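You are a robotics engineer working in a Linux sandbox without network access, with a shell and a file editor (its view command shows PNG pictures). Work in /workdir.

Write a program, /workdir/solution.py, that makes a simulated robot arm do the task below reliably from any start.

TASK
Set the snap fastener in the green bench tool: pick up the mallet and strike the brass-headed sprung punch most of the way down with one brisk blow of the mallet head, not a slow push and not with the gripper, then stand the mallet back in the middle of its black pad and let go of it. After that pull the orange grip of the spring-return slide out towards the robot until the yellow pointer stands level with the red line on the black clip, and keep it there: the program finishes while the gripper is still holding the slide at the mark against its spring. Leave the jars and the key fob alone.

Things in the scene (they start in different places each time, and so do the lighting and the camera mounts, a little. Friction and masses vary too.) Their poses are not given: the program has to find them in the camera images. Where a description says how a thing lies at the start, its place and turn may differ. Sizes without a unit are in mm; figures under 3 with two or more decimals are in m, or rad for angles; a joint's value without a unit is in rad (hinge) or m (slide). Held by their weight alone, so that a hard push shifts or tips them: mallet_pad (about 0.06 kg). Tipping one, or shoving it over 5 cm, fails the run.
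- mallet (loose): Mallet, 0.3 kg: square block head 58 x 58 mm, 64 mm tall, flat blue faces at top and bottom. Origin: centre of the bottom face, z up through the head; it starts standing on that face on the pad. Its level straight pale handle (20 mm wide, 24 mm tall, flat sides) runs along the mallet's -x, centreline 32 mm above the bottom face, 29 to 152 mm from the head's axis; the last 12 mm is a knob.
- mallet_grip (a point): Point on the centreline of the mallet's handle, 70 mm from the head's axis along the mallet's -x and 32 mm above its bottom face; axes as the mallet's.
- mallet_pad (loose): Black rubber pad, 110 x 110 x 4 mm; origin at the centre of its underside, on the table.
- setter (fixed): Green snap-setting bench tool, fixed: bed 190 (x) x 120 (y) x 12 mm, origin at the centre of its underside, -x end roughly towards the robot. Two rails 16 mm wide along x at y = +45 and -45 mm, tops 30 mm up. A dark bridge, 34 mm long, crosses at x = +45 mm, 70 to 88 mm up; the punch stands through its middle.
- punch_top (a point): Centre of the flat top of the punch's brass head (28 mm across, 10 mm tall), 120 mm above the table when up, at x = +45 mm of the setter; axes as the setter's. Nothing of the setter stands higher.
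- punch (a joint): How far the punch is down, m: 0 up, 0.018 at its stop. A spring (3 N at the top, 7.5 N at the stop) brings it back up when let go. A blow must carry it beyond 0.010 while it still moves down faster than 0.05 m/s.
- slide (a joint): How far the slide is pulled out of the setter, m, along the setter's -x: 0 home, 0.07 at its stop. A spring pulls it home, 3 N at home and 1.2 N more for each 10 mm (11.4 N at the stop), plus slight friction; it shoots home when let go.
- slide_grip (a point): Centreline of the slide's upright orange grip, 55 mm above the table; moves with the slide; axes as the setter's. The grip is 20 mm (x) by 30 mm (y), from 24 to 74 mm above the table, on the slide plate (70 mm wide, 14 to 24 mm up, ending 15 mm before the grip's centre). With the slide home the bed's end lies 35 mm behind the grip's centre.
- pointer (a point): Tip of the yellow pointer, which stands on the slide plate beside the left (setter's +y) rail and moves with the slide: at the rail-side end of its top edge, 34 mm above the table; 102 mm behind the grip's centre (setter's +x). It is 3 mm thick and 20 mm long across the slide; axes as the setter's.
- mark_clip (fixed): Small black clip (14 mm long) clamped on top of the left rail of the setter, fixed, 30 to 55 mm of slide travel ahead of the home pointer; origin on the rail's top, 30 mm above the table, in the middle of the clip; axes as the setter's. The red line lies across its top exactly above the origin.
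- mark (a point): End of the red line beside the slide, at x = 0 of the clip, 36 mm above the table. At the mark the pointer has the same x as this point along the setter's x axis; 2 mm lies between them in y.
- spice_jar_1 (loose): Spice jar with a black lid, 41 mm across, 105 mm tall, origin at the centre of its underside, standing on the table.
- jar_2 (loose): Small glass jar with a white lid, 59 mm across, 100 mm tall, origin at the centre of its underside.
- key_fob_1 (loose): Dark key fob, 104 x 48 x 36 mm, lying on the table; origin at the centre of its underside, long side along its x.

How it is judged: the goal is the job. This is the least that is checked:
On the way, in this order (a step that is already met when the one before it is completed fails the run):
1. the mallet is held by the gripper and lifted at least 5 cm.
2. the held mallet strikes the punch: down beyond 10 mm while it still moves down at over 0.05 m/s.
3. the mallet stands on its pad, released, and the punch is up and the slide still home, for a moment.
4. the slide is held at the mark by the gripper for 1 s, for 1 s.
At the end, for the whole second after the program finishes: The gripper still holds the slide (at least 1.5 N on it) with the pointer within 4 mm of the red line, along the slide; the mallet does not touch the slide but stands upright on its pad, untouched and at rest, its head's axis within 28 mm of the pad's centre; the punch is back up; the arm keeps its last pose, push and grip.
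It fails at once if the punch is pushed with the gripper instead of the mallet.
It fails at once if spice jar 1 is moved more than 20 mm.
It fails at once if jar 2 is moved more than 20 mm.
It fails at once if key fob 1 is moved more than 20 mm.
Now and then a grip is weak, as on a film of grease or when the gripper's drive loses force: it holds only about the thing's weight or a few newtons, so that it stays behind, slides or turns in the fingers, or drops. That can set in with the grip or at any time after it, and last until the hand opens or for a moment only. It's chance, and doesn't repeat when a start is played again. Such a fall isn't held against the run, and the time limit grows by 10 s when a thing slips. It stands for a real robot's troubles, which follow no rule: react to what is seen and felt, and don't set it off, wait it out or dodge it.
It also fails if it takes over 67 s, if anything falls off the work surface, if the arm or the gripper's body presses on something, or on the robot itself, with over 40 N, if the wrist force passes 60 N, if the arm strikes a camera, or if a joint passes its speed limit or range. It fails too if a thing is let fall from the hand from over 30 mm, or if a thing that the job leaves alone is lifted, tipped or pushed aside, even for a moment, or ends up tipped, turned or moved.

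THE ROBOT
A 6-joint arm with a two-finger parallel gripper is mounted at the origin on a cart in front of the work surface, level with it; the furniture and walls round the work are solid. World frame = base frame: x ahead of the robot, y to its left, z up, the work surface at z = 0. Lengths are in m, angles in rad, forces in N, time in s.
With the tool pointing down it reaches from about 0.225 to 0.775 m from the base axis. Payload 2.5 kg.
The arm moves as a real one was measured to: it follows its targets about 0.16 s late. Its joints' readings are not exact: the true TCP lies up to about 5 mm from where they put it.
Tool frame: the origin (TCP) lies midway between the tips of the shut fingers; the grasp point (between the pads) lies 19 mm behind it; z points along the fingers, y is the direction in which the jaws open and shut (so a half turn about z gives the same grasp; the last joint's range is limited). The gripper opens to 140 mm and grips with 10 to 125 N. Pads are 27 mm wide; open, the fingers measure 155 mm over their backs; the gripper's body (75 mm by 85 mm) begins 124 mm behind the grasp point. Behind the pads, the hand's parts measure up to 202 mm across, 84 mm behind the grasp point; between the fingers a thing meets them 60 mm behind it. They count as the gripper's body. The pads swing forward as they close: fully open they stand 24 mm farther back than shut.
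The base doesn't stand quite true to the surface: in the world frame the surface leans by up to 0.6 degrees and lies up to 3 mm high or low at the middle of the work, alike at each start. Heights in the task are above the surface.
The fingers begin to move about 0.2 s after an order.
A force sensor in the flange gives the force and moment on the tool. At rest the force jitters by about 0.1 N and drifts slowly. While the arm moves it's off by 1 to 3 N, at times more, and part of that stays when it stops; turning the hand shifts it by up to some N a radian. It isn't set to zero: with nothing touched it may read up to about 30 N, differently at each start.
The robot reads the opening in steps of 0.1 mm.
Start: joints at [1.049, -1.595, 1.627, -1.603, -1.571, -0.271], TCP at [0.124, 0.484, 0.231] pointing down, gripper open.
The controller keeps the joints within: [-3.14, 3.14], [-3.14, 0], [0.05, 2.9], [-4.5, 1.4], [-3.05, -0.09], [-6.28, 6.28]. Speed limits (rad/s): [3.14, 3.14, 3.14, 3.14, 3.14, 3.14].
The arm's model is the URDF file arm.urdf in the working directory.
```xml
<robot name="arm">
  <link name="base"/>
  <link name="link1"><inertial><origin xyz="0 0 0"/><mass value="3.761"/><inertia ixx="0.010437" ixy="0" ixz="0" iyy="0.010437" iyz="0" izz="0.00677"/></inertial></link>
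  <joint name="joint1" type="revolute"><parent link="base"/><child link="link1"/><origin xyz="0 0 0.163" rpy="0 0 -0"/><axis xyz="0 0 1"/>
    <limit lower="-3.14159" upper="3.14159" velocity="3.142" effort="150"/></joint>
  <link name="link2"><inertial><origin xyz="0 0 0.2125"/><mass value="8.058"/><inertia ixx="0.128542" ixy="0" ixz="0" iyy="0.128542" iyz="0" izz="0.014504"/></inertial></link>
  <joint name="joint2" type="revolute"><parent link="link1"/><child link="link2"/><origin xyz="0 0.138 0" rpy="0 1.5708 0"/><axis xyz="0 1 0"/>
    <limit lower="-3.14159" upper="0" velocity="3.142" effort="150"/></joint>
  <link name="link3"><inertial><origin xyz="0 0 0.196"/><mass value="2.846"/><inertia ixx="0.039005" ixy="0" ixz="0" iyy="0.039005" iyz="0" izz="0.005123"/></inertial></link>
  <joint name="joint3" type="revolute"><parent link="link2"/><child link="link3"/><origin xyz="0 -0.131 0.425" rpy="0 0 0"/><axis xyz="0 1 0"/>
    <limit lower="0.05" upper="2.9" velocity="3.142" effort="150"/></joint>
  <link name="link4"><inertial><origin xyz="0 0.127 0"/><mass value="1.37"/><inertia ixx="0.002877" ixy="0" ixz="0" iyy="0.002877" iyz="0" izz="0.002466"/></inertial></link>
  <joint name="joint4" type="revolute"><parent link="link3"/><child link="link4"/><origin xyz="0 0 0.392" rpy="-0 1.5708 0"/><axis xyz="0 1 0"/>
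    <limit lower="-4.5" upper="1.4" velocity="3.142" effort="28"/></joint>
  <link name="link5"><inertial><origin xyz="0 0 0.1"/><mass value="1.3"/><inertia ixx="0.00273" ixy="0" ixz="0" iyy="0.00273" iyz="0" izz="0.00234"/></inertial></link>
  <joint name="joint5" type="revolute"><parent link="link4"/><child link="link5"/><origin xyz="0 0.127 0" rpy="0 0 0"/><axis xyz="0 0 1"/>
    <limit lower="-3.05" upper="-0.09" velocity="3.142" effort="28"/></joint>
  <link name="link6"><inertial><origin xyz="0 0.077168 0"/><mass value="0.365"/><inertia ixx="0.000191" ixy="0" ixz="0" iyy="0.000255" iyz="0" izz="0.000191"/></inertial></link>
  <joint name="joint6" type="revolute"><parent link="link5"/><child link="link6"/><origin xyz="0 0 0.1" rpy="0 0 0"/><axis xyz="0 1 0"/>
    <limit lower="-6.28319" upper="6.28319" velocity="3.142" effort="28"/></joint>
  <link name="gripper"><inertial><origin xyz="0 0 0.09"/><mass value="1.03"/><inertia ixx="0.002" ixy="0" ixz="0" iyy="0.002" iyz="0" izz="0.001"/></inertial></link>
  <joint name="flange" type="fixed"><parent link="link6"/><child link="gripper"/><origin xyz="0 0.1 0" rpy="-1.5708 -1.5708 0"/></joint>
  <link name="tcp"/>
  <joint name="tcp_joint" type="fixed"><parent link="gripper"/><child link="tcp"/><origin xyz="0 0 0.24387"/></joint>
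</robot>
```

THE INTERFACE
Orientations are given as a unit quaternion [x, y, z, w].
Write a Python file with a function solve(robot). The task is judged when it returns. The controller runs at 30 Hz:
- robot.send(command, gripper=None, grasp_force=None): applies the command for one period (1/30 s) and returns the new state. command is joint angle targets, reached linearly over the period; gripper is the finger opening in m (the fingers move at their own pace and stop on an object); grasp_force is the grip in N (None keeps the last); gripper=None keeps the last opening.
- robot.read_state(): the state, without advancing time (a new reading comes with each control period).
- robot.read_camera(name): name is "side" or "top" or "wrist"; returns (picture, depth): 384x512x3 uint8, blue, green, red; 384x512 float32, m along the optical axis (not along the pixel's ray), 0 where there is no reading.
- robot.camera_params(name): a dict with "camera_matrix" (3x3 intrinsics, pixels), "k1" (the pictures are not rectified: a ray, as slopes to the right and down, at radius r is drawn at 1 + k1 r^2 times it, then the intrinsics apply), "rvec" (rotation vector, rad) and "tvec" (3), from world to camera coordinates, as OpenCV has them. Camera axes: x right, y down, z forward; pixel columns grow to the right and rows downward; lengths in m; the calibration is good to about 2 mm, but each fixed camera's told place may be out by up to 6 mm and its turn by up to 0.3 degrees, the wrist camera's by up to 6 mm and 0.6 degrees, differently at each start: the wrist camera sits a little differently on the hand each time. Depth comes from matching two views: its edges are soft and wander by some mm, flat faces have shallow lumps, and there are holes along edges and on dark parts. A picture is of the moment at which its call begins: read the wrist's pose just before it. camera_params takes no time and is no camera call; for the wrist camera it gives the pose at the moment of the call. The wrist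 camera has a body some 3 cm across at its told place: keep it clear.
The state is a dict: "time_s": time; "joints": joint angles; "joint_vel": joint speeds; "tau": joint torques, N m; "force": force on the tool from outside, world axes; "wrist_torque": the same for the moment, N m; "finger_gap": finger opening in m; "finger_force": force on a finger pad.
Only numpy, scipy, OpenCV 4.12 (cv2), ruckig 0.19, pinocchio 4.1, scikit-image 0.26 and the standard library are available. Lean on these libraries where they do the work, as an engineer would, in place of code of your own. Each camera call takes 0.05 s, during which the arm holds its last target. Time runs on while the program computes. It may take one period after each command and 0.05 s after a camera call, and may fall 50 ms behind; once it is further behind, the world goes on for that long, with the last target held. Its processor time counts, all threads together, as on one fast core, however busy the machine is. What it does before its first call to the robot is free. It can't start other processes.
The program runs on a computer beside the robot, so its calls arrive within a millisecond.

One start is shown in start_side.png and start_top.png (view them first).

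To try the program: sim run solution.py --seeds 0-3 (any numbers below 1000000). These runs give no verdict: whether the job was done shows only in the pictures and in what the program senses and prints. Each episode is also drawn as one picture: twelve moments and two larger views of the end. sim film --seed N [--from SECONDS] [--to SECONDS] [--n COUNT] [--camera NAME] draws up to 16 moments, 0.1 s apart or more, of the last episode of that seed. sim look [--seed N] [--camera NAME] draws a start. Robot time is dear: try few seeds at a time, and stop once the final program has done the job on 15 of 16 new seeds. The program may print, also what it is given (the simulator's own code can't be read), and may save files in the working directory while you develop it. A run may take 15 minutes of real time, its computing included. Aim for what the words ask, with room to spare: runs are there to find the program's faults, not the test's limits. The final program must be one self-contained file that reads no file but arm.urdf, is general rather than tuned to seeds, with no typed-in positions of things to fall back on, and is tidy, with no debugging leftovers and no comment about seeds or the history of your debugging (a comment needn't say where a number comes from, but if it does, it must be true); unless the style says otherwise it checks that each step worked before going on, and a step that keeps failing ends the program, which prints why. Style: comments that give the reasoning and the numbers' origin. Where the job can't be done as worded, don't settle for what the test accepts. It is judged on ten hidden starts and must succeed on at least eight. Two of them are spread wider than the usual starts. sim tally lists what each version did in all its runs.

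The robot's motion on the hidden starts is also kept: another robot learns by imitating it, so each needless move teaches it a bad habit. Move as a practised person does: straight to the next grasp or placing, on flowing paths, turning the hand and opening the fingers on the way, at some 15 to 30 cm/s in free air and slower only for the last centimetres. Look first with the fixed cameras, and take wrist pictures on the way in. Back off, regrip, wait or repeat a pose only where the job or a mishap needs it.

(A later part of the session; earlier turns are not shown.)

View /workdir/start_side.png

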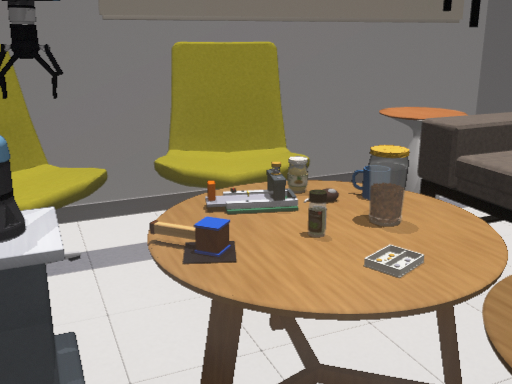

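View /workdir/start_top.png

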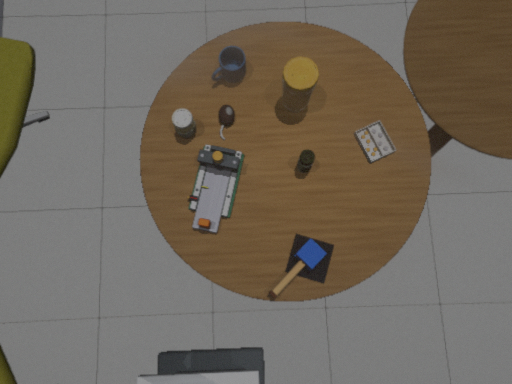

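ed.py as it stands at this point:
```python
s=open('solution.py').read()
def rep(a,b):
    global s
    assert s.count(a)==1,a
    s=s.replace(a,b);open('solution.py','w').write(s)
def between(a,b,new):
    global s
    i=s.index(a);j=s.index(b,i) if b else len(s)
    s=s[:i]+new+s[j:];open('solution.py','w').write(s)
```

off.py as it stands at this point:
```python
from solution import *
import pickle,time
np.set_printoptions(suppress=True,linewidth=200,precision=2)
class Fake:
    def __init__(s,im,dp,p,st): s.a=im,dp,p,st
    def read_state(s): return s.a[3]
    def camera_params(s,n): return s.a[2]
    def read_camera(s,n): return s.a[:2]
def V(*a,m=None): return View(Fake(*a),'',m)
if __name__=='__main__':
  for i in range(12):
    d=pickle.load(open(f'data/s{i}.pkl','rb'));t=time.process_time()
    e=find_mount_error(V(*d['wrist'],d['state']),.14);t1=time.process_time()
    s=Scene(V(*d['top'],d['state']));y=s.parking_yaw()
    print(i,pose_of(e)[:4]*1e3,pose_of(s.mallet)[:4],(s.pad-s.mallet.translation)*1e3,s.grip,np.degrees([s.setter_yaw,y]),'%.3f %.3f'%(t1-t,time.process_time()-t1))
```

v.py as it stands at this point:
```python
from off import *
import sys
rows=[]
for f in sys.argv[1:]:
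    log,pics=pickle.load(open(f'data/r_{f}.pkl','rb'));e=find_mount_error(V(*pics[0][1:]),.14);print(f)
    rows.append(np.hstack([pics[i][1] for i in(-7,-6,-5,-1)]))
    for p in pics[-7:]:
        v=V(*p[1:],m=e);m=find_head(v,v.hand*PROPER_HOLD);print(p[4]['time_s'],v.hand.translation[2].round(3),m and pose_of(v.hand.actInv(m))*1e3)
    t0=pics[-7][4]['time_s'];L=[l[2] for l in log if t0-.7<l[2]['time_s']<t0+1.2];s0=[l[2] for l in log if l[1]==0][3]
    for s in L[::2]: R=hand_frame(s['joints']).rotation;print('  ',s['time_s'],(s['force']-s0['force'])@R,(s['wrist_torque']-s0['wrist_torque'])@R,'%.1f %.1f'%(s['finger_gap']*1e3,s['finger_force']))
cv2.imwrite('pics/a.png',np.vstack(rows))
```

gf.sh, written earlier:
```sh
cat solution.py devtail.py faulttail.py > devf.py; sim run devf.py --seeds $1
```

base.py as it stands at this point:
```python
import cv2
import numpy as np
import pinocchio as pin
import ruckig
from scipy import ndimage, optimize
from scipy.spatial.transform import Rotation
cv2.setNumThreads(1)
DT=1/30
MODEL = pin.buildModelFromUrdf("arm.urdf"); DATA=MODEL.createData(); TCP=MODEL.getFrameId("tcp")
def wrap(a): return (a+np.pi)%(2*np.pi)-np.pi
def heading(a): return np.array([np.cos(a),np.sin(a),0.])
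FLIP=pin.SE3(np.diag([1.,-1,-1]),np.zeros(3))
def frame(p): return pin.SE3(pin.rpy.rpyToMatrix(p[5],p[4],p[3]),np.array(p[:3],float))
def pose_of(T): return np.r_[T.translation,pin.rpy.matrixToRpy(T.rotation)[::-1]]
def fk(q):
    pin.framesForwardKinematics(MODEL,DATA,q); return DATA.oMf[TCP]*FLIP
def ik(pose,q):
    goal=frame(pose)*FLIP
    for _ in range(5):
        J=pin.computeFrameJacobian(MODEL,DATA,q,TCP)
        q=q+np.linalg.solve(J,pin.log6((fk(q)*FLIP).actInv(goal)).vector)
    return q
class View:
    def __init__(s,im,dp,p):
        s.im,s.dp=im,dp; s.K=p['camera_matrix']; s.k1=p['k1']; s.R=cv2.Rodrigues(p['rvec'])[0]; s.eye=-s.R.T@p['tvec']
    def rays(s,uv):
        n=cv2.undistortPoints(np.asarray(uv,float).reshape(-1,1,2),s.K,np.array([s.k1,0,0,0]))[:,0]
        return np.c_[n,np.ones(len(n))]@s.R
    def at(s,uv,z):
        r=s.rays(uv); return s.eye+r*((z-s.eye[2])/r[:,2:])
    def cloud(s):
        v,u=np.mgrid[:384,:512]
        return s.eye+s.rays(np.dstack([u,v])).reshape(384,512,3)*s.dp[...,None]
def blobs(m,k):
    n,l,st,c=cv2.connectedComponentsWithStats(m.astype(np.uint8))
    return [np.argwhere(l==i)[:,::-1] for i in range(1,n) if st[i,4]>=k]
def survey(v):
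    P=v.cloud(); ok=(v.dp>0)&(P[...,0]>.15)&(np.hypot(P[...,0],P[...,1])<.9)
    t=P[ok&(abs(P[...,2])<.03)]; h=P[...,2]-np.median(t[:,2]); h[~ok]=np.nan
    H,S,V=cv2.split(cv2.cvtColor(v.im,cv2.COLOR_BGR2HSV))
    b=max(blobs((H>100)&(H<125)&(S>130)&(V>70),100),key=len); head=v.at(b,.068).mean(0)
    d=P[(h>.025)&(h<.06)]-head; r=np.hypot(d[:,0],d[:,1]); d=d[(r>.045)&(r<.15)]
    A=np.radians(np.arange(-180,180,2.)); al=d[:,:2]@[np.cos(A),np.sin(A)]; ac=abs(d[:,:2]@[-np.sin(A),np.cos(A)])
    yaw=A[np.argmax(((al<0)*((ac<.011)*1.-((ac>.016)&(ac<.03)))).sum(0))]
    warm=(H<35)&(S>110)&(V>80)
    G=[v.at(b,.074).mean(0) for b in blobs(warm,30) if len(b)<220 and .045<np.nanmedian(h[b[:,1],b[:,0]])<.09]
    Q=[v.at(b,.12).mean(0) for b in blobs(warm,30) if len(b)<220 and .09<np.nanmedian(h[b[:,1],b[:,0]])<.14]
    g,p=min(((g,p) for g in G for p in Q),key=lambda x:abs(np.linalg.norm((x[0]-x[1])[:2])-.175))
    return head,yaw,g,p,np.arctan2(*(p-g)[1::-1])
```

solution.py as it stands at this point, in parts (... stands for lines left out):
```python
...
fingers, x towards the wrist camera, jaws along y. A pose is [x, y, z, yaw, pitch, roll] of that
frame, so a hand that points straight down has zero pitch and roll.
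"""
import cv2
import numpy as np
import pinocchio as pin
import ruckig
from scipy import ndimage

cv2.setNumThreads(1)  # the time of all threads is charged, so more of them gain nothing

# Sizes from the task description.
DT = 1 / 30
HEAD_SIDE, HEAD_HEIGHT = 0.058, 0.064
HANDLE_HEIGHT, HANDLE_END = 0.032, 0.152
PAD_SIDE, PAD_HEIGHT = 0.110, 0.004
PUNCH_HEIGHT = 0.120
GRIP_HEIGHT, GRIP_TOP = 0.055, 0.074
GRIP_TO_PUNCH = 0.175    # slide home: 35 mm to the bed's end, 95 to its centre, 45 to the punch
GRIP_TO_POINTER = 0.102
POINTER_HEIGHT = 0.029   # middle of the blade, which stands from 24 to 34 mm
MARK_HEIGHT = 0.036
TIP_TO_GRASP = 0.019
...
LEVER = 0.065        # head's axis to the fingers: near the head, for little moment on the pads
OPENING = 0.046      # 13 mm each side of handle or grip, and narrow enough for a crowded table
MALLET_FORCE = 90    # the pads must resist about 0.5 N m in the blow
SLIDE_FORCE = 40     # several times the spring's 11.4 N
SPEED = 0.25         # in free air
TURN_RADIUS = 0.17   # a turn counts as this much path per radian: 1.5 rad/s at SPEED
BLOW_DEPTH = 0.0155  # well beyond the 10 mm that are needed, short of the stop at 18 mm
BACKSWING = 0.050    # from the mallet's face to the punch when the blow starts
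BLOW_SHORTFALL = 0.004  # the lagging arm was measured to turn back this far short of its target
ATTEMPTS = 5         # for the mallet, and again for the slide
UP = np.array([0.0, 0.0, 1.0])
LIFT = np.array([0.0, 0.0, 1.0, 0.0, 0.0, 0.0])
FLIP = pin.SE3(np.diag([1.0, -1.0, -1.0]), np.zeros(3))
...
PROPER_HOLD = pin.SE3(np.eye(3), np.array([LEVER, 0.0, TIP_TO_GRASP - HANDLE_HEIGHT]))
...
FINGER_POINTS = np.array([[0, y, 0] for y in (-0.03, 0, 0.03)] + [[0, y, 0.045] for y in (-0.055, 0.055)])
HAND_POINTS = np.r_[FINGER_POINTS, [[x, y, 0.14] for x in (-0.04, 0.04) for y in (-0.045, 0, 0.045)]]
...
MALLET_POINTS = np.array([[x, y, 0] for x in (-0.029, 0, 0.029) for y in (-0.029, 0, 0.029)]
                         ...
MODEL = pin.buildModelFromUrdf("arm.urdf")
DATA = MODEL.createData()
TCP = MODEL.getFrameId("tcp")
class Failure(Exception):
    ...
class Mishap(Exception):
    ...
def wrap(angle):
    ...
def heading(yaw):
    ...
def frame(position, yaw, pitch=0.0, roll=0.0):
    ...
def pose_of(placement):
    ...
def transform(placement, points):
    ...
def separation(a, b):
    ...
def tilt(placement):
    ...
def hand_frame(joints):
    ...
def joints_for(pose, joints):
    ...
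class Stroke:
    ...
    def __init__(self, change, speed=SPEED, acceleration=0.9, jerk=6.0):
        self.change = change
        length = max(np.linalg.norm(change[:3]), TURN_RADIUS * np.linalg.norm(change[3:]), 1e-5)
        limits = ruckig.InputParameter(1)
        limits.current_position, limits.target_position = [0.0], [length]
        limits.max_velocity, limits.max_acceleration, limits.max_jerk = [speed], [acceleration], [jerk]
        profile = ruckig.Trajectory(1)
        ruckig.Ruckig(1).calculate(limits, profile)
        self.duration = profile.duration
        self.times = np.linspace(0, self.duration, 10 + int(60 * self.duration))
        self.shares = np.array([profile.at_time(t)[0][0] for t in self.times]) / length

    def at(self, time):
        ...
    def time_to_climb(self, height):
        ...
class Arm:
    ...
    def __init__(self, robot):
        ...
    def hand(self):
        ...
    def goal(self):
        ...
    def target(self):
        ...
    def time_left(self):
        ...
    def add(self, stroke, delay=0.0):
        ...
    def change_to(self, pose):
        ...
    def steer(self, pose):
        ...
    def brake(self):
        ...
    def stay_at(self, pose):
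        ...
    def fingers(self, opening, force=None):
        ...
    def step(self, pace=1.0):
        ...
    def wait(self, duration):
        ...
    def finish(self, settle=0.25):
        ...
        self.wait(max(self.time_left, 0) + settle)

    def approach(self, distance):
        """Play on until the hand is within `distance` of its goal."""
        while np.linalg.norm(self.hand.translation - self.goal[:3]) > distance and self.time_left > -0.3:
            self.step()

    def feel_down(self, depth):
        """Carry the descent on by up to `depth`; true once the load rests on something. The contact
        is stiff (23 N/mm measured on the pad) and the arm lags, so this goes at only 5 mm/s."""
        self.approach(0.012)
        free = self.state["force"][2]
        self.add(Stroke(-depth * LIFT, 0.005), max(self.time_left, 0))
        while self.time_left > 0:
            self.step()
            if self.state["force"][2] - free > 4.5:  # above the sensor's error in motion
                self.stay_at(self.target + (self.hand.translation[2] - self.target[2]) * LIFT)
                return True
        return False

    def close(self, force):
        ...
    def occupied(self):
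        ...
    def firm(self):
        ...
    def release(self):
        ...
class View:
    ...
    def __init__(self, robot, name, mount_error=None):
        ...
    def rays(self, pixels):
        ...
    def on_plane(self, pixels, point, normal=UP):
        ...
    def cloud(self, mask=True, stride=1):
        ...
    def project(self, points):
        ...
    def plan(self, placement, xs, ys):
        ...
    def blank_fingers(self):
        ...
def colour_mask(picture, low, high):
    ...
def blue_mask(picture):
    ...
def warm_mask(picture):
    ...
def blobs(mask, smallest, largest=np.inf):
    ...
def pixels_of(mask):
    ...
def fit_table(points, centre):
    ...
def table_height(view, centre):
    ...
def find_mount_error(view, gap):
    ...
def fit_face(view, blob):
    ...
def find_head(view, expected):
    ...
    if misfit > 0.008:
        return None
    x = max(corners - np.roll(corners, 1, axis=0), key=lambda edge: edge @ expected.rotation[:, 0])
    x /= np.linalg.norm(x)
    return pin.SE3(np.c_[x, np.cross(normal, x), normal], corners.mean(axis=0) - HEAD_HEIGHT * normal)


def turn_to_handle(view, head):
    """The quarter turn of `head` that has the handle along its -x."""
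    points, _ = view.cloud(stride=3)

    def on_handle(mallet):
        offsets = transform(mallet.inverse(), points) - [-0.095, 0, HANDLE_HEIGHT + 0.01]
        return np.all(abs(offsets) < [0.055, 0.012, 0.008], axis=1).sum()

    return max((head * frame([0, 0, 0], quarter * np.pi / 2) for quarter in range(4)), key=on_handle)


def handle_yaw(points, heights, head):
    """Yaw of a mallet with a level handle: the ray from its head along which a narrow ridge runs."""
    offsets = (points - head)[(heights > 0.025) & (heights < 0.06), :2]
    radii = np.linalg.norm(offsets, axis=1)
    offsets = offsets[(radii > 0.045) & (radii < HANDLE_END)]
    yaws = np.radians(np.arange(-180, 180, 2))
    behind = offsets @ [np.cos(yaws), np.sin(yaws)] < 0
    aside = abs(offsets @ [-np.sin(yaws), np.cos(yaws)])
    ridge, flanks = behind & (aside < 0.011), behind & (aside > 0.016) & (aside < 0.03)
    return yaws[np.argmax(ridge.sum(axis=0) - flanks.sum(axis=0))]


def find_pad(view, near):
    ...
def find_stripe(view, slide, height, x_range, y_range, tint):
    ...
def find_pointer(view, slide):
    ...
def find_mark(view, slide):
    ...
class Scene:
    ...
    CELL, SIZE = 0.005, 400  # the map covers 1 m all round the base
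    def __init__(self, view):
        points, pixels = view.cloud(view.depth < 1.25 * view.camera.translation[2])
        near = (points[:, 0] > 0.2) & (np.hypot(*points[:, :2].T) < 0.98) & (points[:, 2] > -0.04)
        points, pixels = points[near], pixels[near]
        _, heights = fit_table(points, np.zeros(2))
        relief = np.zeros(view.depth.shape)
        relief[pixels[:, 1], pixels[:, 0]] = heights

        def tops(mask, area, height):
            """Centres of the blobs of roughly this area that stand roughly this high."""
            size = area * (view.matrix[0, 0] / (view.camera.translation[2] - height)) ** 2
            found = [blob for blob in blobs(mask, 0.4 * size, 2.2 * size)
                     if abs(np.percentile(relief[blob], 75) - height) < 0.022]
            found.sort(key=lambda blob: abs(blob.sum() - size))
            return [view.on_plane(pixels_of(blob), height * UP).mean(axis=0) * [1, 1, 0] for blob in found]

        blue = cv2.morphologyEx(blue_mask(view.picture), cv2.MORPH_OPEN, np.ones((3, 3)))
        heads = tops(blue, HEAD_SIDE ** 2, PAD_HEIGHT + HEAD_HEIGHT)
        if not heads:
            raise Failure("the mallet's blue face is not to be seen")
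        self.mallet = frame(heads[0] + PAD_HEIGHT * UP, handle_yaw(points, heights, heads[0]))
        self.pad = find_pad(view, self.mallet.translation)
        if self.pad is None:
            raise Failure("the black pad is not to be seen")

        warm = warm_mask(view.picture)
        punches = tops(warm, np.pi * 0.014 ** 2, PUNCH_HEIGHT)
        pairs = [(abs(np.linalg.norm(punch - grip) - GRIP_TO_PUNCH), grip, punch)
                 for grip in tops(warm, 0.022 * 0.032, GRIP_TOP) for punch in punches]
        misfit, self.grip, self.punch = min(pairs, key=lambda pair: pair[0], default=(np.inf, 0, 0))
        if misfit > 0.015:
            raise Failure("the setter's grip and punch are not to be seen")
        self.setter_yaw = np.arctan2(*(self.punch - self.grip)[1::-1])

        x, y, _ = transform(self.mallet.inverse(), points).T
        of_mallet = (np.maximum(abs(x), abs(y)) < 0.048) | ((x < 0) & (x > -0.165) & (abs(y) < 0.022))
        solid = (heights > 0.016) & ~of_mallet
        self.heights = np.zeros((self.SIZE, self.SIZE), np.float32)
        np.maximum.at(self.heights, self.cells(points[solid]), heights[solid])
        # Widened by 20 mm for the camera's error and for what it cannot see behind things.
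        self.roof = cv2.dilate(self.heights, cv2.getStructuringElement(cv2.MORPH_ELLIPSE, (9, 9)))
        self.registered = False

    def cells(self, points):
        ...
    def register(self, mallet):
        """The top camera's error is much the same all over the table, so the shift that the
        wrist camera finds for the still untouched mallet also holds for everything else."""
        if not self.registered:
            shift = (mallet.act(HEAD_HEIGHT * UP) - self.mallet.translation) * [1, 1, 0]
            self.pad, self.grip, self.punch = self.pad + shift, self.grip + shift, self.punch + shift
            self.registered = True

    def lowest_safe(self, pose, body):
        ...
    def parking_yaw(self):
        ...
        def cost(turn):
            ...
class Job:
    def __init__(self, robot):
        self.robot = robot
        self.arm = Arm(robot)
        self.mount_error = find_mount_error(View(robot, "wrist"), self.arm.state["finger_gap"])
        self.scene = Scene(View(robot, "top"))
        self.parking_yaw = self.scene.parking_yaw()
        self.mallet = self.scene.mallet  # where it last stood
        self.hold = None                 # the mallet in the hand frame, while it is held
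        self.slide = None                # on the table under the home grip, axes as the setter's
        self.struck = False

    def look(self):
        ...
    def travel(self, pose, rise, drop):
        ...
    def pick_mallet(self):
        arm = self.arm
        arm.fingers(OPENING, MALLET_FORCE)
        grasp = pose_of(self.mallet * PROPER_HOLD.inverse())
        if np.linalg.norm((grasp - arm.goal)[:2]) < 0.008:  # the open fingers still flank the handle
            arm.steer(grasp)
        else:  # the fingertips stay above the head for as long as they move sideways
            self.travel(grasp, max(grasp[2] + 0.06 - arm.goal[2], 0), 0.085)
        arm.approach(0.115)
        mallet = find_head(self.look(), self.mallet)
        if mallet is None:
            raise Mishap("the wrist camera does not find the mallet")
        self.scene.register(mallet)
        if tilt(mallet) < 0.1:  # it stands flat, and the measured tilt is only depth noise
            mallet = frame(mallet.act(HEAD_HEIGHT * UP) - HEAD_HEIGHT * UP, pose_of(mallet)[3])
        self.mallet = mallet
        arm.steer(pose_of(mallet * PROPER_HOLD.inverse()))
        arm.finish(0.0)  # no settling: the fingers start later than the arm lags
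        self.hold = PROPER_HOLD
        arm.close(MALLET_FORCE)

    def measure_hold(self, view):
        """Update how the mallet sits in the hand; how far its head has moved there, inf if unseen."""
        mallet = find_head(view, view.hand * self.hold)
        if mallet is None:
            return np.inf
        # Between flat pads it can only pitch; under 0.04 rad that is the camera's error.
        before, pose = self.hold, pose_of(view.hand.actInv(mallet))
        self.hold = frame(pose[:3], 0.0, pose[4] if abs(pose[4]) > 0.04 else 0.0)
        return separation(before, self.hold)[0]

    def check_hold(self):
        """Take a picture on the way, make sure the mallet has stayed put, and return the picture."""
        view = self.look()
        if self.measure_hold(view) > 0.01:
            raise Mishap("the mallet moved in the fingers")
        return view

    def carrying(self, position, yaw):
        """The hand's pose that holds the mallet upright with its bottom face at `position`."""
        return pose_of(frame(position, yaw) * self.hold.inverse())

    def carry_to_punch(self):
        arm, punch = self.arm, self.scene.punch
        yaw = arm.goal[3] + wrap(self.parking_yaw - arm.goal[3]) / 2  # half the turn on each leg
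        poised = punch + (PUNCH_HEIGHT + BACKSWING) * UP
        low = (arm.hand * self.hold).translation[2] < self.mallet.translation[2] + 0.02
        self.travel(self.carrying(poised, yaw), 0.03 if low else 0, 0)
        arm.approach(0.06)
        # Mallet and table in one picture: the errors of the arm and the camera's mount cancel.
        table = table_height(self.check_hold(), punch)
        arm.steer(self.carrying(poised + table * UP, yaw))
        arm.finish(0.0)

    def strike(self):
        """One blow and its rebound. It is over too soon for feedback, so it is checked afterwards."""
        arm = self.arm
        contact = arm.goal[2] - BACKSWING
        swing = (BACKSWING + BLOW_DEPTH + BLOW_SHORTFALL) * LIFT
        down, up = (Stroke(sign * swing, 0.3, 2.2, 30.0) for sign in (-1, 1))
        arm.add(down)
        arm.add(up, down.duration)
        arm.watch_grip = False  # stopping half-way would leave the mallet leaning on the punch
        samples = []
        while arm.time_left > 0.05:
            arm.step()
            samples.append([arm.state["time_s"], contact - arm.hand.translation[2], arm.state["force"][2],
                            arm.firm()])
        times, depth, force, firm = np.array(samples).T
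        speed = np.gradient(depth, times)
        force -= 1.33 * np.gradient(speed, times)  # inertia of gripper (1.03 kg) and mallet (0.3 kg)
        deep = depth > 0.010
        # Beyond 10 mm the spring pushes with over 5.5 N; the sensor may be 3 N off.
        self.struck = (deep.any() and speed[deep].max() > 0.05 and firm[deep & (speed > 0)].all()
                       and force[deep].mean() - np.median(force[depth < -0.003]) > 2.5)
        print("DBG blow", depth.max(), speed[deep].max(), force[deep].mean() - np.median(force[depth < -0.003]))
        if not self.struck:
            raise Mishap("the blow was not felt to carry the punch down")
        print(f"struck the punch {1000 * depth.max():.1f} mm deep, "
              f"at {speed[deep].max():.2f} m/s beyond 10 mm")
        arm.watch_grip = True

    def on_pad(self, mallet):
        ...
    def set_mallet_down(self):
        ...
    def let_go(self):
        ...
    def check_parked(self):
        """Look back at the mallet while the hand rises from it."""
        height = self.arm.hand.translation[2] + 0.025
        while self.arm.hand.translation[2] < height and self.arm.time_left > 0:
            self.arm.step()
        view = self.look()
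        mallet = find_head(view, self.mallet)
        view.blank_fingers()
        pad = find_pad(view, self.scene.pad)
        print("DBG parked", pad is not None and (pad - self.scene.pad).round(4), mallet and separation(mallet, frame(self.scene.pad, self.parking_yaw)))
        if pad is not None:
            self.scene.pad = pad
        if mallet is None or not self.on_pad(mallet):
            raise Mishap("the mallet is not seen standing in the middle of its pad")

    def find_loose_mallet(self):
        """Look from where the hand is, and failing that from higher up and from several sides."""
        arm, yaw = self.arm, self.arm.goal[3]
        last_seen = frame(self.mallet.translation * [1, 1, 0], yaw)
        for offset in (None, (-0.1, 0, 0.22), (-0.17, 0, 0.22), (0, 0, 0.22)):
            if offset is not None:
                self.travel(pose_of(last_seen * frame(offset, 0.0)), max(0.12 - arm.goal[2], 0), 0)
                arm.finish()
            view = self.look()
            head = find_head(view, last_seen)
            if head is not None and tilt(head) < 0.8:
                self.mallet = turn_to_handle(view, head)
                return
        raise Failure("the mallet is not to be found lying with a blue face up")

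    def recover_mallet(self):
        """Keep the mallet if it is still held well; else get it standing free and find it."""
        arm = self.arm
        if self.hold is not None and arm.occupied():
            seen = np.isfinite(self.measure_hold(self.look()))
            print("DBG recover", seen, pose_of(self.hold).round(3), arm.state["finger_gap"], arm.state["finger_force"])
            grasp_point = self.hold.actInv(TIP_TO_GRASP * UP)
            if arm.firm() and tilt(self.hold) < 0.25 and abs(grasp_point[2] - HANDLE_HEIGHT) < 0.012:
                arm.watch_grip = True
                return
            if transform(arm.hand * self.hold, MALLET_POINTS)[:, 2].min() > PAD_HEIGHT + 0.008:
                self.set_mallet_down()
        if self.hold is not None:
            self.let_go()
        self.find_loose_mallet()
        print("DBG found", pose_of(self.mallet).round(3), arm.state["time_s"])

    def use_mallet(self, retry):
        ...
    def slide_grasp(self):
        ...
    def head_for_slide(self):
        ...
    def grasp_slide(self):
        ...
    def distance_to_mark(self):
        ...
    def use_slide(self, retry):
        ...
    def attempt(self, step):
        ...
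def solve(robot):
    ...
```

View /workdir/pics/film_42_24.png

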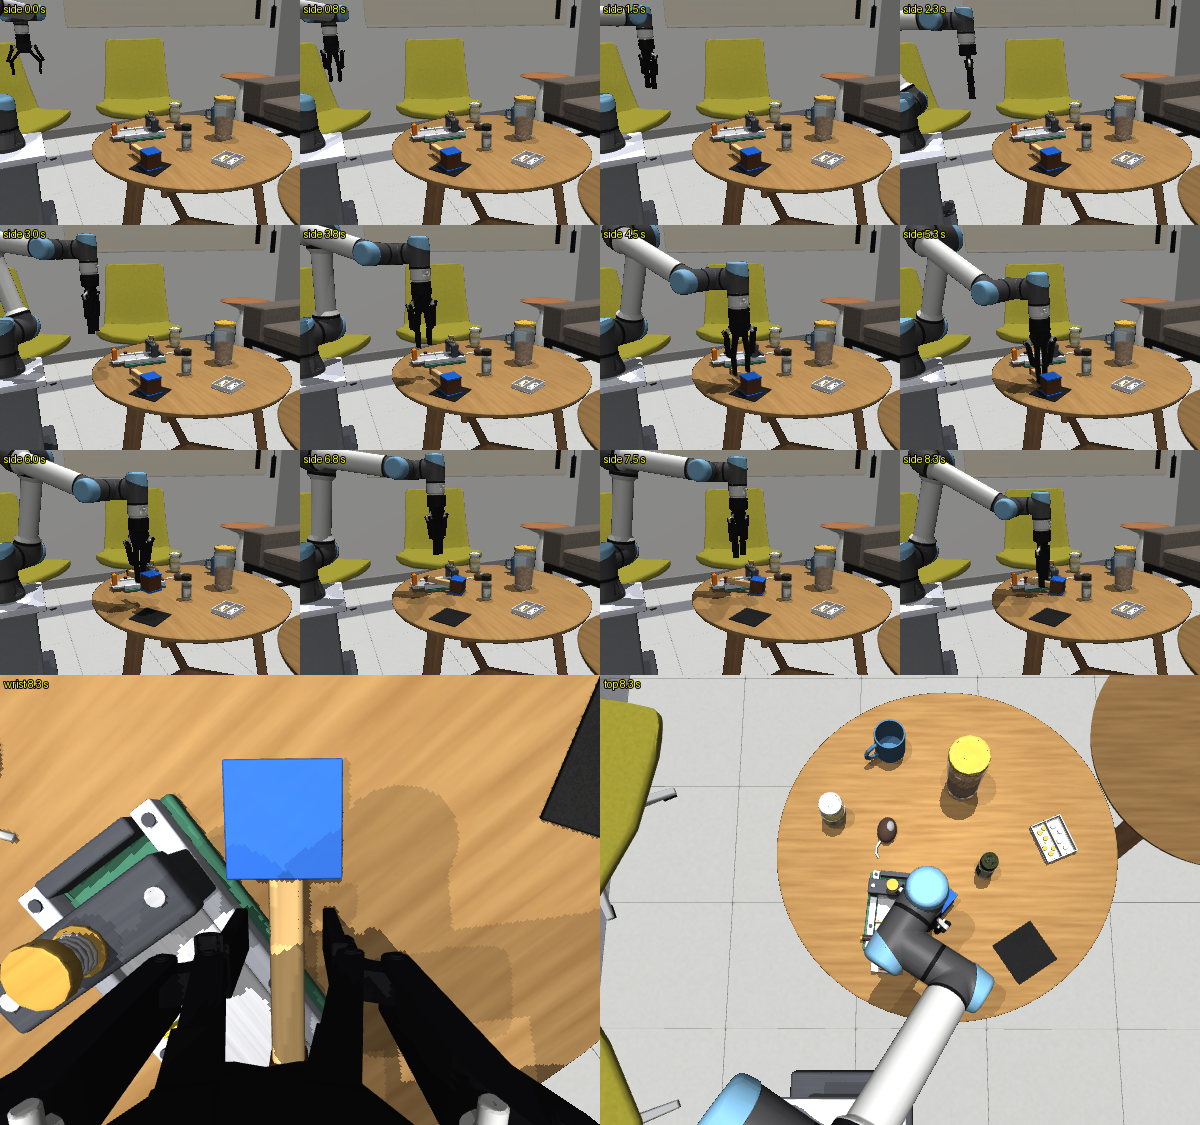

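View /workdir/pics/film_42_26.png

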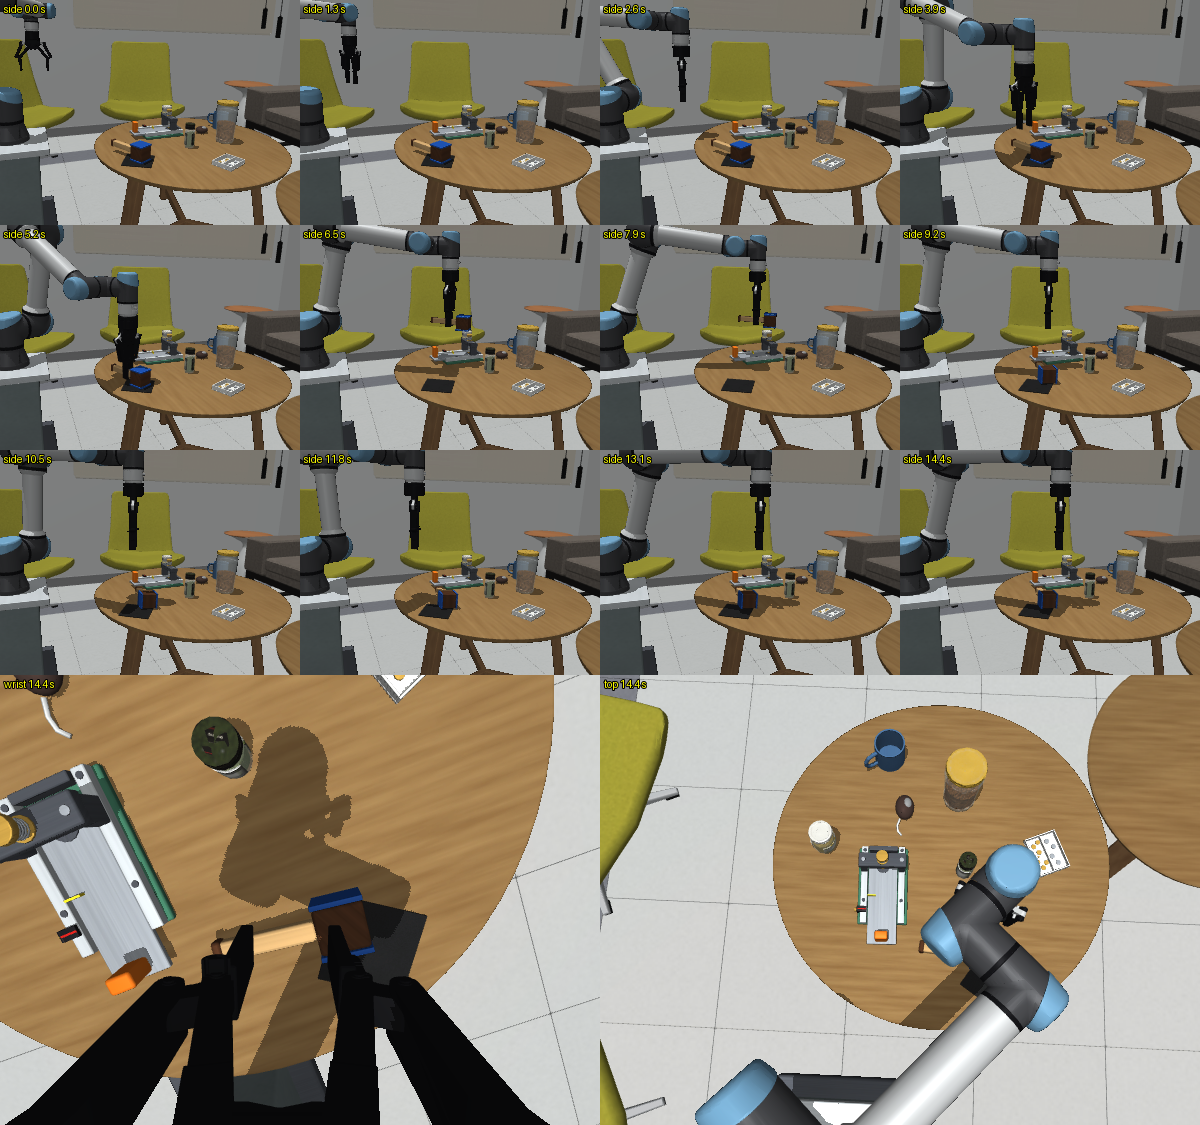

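```bash
cd /workdir; python3 - <<'E'
from ed import *
rep('''def handle_yaw(''','''def choose_hold(view, mallet, known):
    """A hold on a fallen mallet that keeps the open hand off the things round it, seen in the
    picture or `known` as points: the proper one if possible, else shallower or shifted."""
    points = transform(mallet.inverse(), np.r_[view.cloud(view.depth > 0.25, 3)[0], known])  # beyond the fingers
    x, y, _ = points.T
    points = points[(np.maximum(abs(x), abs(y)) > 0.036) & (abs(y) > 0.019)]  # not the mallet itself
    for back in (0, -0.012, 0.02, 0.045):
        for higher in (0, 0.008, 0.016):
            hold = frame(PROPER_HOLD.translation + [back, 0, -higher], 0.0)
            x, y, z = transform(hold, points).T
            in_the_way = (abs(x) < 0.018) & (((abs(y) < 0.04) & (z > -0.004)) | ((abs(y) < 0.063) & (z > 0.04)))
            if in_the_way.sum() < 5:  # a few stray points are depth noise
                return hold
    raise Failure("the mallet lies where the fingers cannot get at its handle")


def handle_yaw(''')
rep('''        self.heights = np.zeros(''','''        self.obstacles = np.c_[points[solid, :2], heights[solid]]
        self.heights = np.zeros(''')
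rep("            self.registered = True\n","            self.obstacles += shift\n            self.registered = True\n")
rep("        self.slide = None  ","        self.next_hold = PROPER_HOLD\n        self.slide = None  ")
rep("grasp = pose_of(self.mallet * PROPER_HOLD.inverse())","grasp = pose_of(self.mallet * self.next_hold.inverse())")
rep('''        if mallet is None:
            raise Mishap("the wrist camera does not find the mallet")
''','''        if mallet is None or np.any(np.greater(separation(mallet, self.mallet), (0.025, 0.2))):
            raise Mishap("the mallet is not where it was expected")
''')
rep('''        if tilt(mallet) < 0.1:  #''','''        if tilt(mallet) < 0.06:  #''')
rep("arm.steer(pose_of(mallet * PROPER_HOLD.inverse()))","arm.steer(pose_of(mallet * self.next_hold.inverse()))")
rep("        self.hold = PROPER_HOLD\n","        self.hold = self.next_hold\n")
rep('''                self.mallet = turn_to_handle(view, head)
''','''                self.mallet = turn_to_handle(view, head)
                self.next_hold = choose_hold(view, self.mallet, self.scene.obstacles)
''')
rep('''    def feel_down(''','''    def climb(self, height):
        """Play on until the hand has risen by `height`."""
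        level = self.hand.translation[2] + height
        while self.hand.translation[2] < level and self.time_left > 0:
            self.step()

    def feel_down(''')
between("        height = self.arm.hand.translation[2] + 0.025","        view = self.look()","        self.arm.climb(0.025)\n")
rep('''0.03 if low else 0, 0)
''','''0.03 if low else 0, 0)
        if low:
            arm.climb(0.025)
            self.check_hold()
''')
rep('''beyond 10 mm")
        arm.watch_grip = True
''','''beyond 10 mm")
        arm.watch_grip = True
        self.check_hold()
''')
rep('''            grasp_point = self.hold.actInv(TIP_TO_GRASP * UP)
            if arm.firm() and tilt(self.hold) < 0.25 and abs(grasp_point[2] - HANDLE_HEIGHT) < 0.012:
''','''            if arm.firm() and not seen:
                raise Mishap("the mallet's head cannot be seen in the hand")
            tips = self.hold.inverse().translation[2]  # they must still reach past the handle's middle
            if arm.firm() and tilt(self.hold) < 0.25 and tips < HANDLE_HEIGHT:
''')
E
echo '{"24952":[1,1.3,0.3,0.0196],"89627":[1,1.3,99,0.0205],"13632":[1,1.2,99,0.0196],"60910":[1,3.6,0.25,0.0198]}' > faults.json; sh gf.sh 23-26
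```

```text
seed 23: ran (26.45 s)
  peaks (forces smoothed over 0.04 s; joint_speed as a share of its limit): {'wrist_N': 8.26, 'joint_speed': 0.51}
  printed:
    FAULT [1, 1.3, 0.3, 0.0196]
    at 6.3 s the grip gave way
    DBG recover True [ 0.04   0.    -0.04   0.     0.464  0.   ] 0.016974 89.08055281874795
    DBG found [ 0.485 -0.397  0.001 -0.331  0.016 -0.005] 10.2
    DBG blow 0.015715686574205134 0.10348025134814978 5.447508824013013
    struck the punch 15.7 mm deep, at 0.10 m/s beyond 10 mm
    DBG parked [-0.002 -0.002  0.   ] (np.float64(0.001391485284899671), np.float64(0.017000098556203776))
    holding the slide 0.6 mm from the mark
    data/r_24952.pkl
seed 24: ran (8.5 s)
  peaks (forces smoothed over 0.04 s; joint_speed as a share of its limit): {'wrist_N': 6.08, 'joint_speed': 0.28}
  printed:
    FAULT [1, 1.3, 99, 0.0205]
    at 6.4 s the grip gave way
    DBG recover True [ 0.07   0.026 -0.169  0.     0.095  0.   ] 0.020562 0.0
    stopped: the mallet lies where the fingers cannot get at its handle
    data/r_89627.pkl
seed 25: ran (22.58 s)
  peaks (forces smoothed over 0.04 s; joint_speed as a share of its limit): {'wrist_N': 10.18, 'joint_speed': 0.34}
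  printed:
    FAULT [1, 1.2, 99, 0.0196]
    at 6.1 s the grip gave way
    DBG recover True [ 0.064  0.    -0.014  0.    -0.     0.   ] 0.019733999999999998 8.912841975688934
    DBG found [ 0.551 -0.357  0.004 -0.262  0.004  0.008] 9.1333
    DBG blow 0.015705432897412386 0.10243159459597051 4.552935040160639
    struck the punch 15.7 mm deep, at 0.10 m/s beyond 10 mm
    DBG parked [-0.002  0.     0.   ] (np.float64(0.0006506180649125753), np.float64(0.009625926372136575))
    holding the slide 1.2 mm from the mark
    data/r_13632.pkl
seed 26: ran (11.97 s)
  peaks (forces smoothed over 0.04 s; joint_speed as a share of its limit): {'wrist_N': 8.19, 'joint_speed': 0.3}
  printed:
    FAULT [1, 3.6, 0.25, 0.0198]
    DBG blow 0.01571185737554437 0.10233856139851527 5.1918854156195895
    struck the punch 15.7 mm deep, at 0.10 m/s beyond 10 mm
    at 8.5 s the grip gave way
    DBG recover False [ 0.063  0.    -0.013  0.    -0.     0.   ] 0.018216 87.5437135417269
    at 8.9 s the mallet's head cannot be seen in the hand
    DBG recover False [ 0.063  0.    -0.013  0.    -0.     0.   ] 0.018216 87.54958469308804
    at 9.3 s the mallet's head cannot be seen in the hand
    DBG recover False [ 0.063  0.    -0.013  0.    -0.     0.   ] 0.018216 87.55012402277316
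    at 9.8 s the mallet's head cannot be seen in the hand
    DBG recover False [ 0.063  0.    -0.013  0.    -0.     0.   ] 0.018216 87.55083798245323
    at 10.2 s the mallet's head cannot be seen in the hand
    stopped: 5 attempts failed, the last because the mallet's head cannot be seen in the hand
    data/r_60910.pkl
seed 23 drawn, picture: /workdir/pics/film_46_23.png
seed 24 drawn, picture: /workdir/pics/film_46_24.png
seed 25 drawn, picture: /workdir/pics/film_46_25.png
seed 26 drawn, picture: /workdir/pics/film_46_26.png
4 run
```

```bash
cd /workdir; cat > v.py <<'E'
from off import *
ims=[]
for f in ('60910','89627'):
    log,pics=pickle.load(open(f'data/r_{f}.pkl','rb'));e=find_mount_error(V(*pics[0][1:]),.14);v=V(*pics[-1][1:],m=e)
    ims.append(np.hstack([v.picture,cv2.applyColorMap(np.uint8(np.clip((v.depth-.1)*750,0,255)),cv2.COLORMAP_TURBO)]))
cv2.imwrite('pics/a.png',cv2.resize(np.vstack(ims),None,fx=1.5,fy=1.5))
sc=Scene(V(*pics[1][1:]));sc.register(find_head(V(*pics[2][1:],m=e),sc.mallet))
m=turn_to_handle(v,find_head(v,v.hand));print(pose_of(m)*1e3)
for P in (v.cloud(v.depth>.25,3)[0],sc.obstacles):
    P=transform(m.inverse(),P);k=(abs(P[:,0]+.065)<.018)&(abs(P[:,1])>.019)&(abs(P[:,1])<.063)&(P[:,2]>.024);print(k.sum(),(P[k]*1e3).round()[:25].tolist())
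E
python3 v.py
```

View /workdir/pics/a.png

```text
[ 593.03 -244.29    2.91 -943.25   99.77   -1.04]
81 [[-47.0, 49.0, 80.0], [-47.0, 47.0, 77.0], [-48.0, 46.0, 70.0], [-48.0, 46.0, 58.0], [-48.0, 45.0, 49.0], [-49.0, 44.0, 38.0], [-49.0, 43.0, 28.0], [-49.0, 62.0, 83.0], [-49.0, 59.0, 84.0], [-49.0, 56.0, 83.0], [-49.0, 54.0, 82.0], [-50.0, 51.0, 81.0], [-50.0, 49.0, 80.0], [-50.0, 46.0, 80.0], [-50.0, 44.0, 79.0], [-51.0, 42.0, 75.0], [-51.0, 42.0, 62.0], [-52.0, 43.0, 42.0], [-52.0, 44.0, 26.0], [-51.0, 62.0, 82.0], [-52.0, 59.0, 84.0], [-52.0, 57.0, 82.0], [-52.0, 54.0, 82.0], [-52.0, 52.0, 81.0], [-53.0, 49.0, 81.0]]
76 [[-54.0, 62.0, 79.0], [-50.0, 62.0, 71.0], [-57.0, 62.0, 77.0], [-55.0, 61.0, 75.0], [-53.0, 59.0, 77.0], [-49.0, 59.0, 68.0], [-63.0, 62.0, 80.0], [-61.0, 61.0, 77.0], [-58.0, 60.0, 75.0], [-56.0, 58.0, 76.0], [-54.0, 57.0, 74.0], [-50.0, 57.0, 67.0], [-66.0, 62.0, 76.0], [-65.0, 60.0, 77.0], [-62.0, 59.0, 76.0], [-60.0, 58.0, 77.0], [-59.0, 56.0, 79.0], [-55.0, 55.0, 74.0], [-52.0, 54.0, 70.0], [-47.0, 55.0, 57.0], [-67.0, 61.0, 69.0], [-66.0, 59.0, 76.0], [-63.0, 58.0, 73.0], [-61.0, 56.0, 73.0], [-59.0, 54.0, 74.0]]
```

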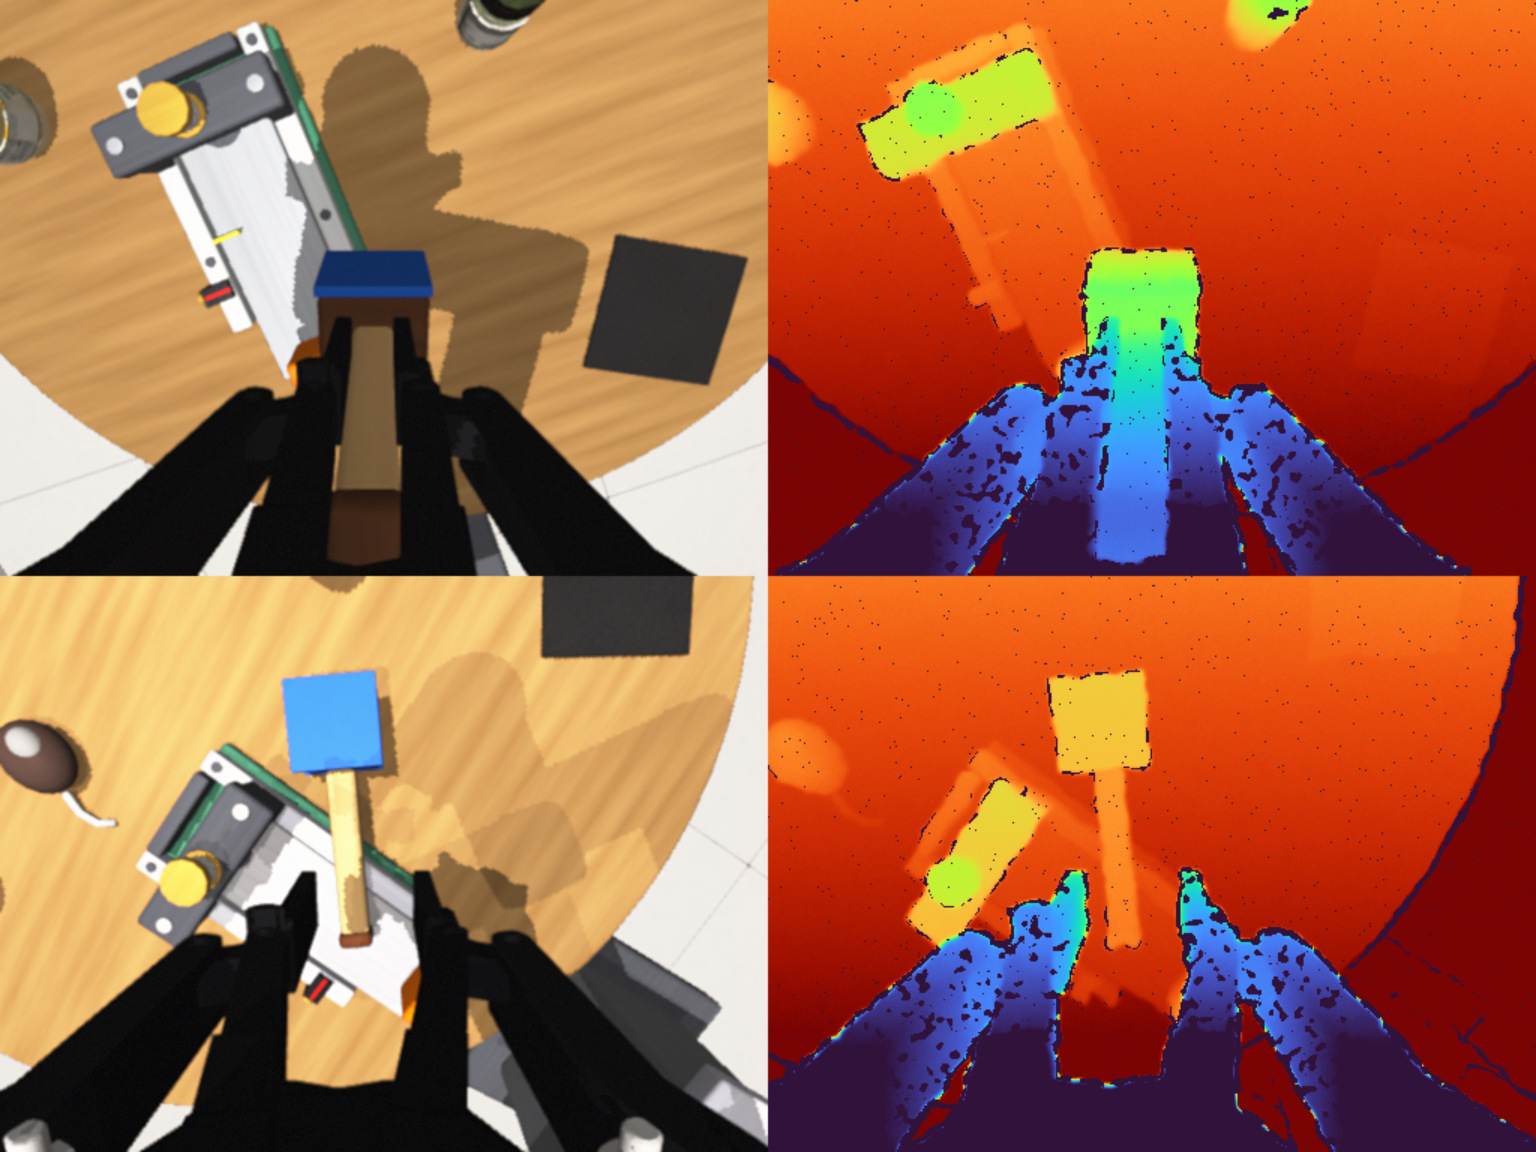

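```bash
cd /workdir; python3 - <<'E'
from ed import *
rep("from scipy import ndimage","from scipy import ndimage, optimize")
between("    points = transform(mallet.inverse(), np.r_[view.cloud(","    x, y, _ = points.T",'''    fingers = cv2.dilate(np.uint8((view.depth > 0) & (view.depth < 0.245)), np.ones((13, 13)))
    points = transform(mallet.inverse(), np.r_[view.cloud(fingers == 0, 3)[0], known])
''')
rep("        self.obstacles = np.c_[points[solid, :2], heights[solid]]\n","        self.tall_points = np.c_[points[:, :2], heights][solid & (heights > 0.05)]\n")
rep("self.obstacles += shift","self.tall_points += shift");rep("self.scene.obstacles","self.scene.tall_points")
rep('''def turn_to_handle(''','''def fit_hanging(view):
    """How a mallet that has swung head-down sits in the hand, or None. Its blue face is then
    edge-on to the camera, so its side outline is fitted to the depth midway between the jaws."""
    points = transform(view.hand.inverse(), view.cloud(view.depth < 0.33, 2)[0])
    points = points[(abs(points[:, 1]) < 0.005) & (points[:, 2] < 0.08)]
    if len(points) < 100:
        return None

    def distances(hold):
        side = transform(frame([hold[0], 0, hold[1]], 0.0, hold[2]).inverse(), points)[:, None, ::2]
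        beyond = (abs(side - [[0, HANDLE_HEIGHT], [-HANDLE_END / 2, HANDLE_HEIGHT]])
                  - [[HEAD_SIDE / 2, HEAD_HEIGHT / 2], [HANDLE_END / 2, 0.012]])
        return np.min(np.linalg.norm(np.maximum(beyond, 0), axis=2) + np.minimum(beyond.max(axis=2), 0), axis=1)

    swung = frame(TIP_TO_GRASP * UP, 0.0, 1.0).act(np.array([LEVER, 0, -HANDLE_HEIGHT]))
    fit = optimize.least_squares(distances, [swung[0], swung[2], 1.0], loss="soft_l1", f_scale=0.001,
                                 x_scale=[0.01, 0.01, 0.2])
    if np.percentile(abs(fit.fun), 80) > 0.003:
        return None
    return frame([fit.x[0], 0, fit.x[1]], 0.0, fit.x[2])


def turn_to_handle(''')
rep('''        if mallet is None:
            return np.inf
''','''        hold = fit_hanging(view) if mallet is None else view.hand.actInv(mallet)
        if hold is None:
            return np.inf
''')
rep("self.hold, pose_of(view.hand.actInv(mallet))","self.hold, pose_of(hold)")
between('''        """The hand's pose that holds the mallet upright''',"    def carry_to_punch",'''        """The hand's pose that holds the mallet upright with its bottom face at `position`. The
        hand leans by 0.6 rad at most, to keep the wrist off the table; a mallet that has swung
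        further is put on its front edge, from where it rocks upright when let go."""
        rest = max(pose_of(self.hold)[4] - 0.6, 0)
        return pose_of(frame(position + HEAD_SIDE / 2 * np.sin(rest) * UP, yaw, rest) * self.hold.inverse())

''')
rep('''        length = max(np.linalg.norm(change[:3]), TURN_RADIUS * np.linalg.norm(change[3:]), 1e-5)
''','''        turns = change[3:] * [TURN_RADIUS, 0.5, 0.5]  # leaning swings the whole wrist about the TCP
        length = max(np.linalg.norm(change[:3]), np.linalg.norm(turns), 1e-5)
''')
E
cat > v.py <<'E'
from off import *
for f,ii in (('60910',[-1]),('24952',[4,5]),('89627',[-2,-1])):
  log,pics=pickle.load(open(f'data/r_{f}.pkl','rb'));e=find_mount_error(V(*pics[0][1:]),.14)
  for i in ii:
    v=V(*pics[i][1:],m=e);t=time.process_time();h=fit_hanging(v);t=time.process_time()-t;m=find_head(v,v.hand);print(f,h and pose_of(h)*1e3,m and pose_of(v.hand.actInv(m))*1e3,t)
sc=Scene(V(*pics[1][1:]));sc.register(find_head(V(*pics[2][1:],m=e),sc.mallet))
m=turn_to_handle(v,find_head(v,v.hand));print(choose_hold(v,m,sc.tall_points).translation*1e3)
E
python3 v.py; sh gf.sh 24;sh gf.sh 26
```

```text
60910 None None 0.009912122000000023
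24952 None [ 40.32   0.09 -40.19   1.81 464.38  -1.95] 0.023275066999999927
24952 None [ 40.18  -0.23 -40.2    3.48 466.95  -2.38] 0.01913061199999988
89627 None [  70.49   26.18 -169.22   81.03   95.32  -38.67] 0.0013872220000001878
89627 None [  71.96   22.63 -170.1    78.87   99.76   -1.06] 0.009308799999999895
[110.   0. -21.]
seed 24: ran (12.38 s)
  peaks (forces smoothed over 0.04 s; joint_speed as a share of its limit): {'wrist_N': 6.08, 'joint_speed': 0.28}
  printed:
    FAULT [1, 1.3, 99, 0.0205]
    at 6.4 s the grip gave way
    DBG recover True [ 0.07   0.026 -0.169  0.     0.095  0.   ] 0.020562 0.0
    DBG found [ 0.593 -0.244  0.003 -0.943  0.1   -0.001] 7.15
    at 9.3 s the mallet moved in the fingers
    DBG recover False [ 0.11   0.    -0.021  0.    -0.     0.   ] 0.016146 88.68745718813557
    at 9.7 s the mallet's head cannot be seen in the hand
    DBG recover False [ 0.11   0.    -0.021  0.    -0.     0.   ] 0.016146 88.68746688562936
    at 10.2 s the mallet's head cannot be seen in the hand
    DBG recover False [ 0.11   0.    -0.021  0.    -0.     0.   ] 0.016146 88.68731311118722
    at 10.6 s the mallet's head cannot be seen in the hand
    stopped: 5 attempts failed, the last because the mallet's head cannot be seen in the hand
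    data/r_89627.pkl
seed 24 drawn, picture: /workdir/pics/film_47_24.png
1 run
seed 26: ran (11.97 s)
  peaks (forces smoothed over 0.04 s; joint_speed as a share of its limit): {'wrist_N': 8.19, 'joint_speed': 0.3}
  printed:
    FAULT [1, 3.6, 0.25, 0.0198]
    DBG blow 0.01571185737554437 0.10233856139851527 5.1918854156195895
    struck the punch 15.7 mm deep, at 0.10 m/s beyond 10 mm
    at 8.5 s the grip gave way
    DBG recover False [ 0.063  0.    -0.013  0.    -0.     0.   ] 0.018216 87.5437135417269
    at 8.9 s the mallet's head cannot be seen in the hand
    DBG recover False [ 0.063  0.    -0.013  0.    -0.     0.   ] 0.018216 87.54958469308804
    at 9.3 s the mallet's head cannot be seen in the hand
    DBG recover False [ 0.063  0.    -0.013  0.    -0.     0.   ] 0.018216 87.55012402277316
    at 9.8 s the mallet's head cannot be seen in the hand
    DBG recover False [ 0.063  0.    -0.013  0.    -0.     0.   ] 0.018216 87.55083798245323
    at 10.2 s the mallet's head cannot be seen in the hand
    stopped: 5 attempts failed, the last because the mallet's head cannot be seen in the hand
    data/r_60910.pkl
seed 26 drawn, picture: /workdir/pics/film_48_26.png
1 run
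```

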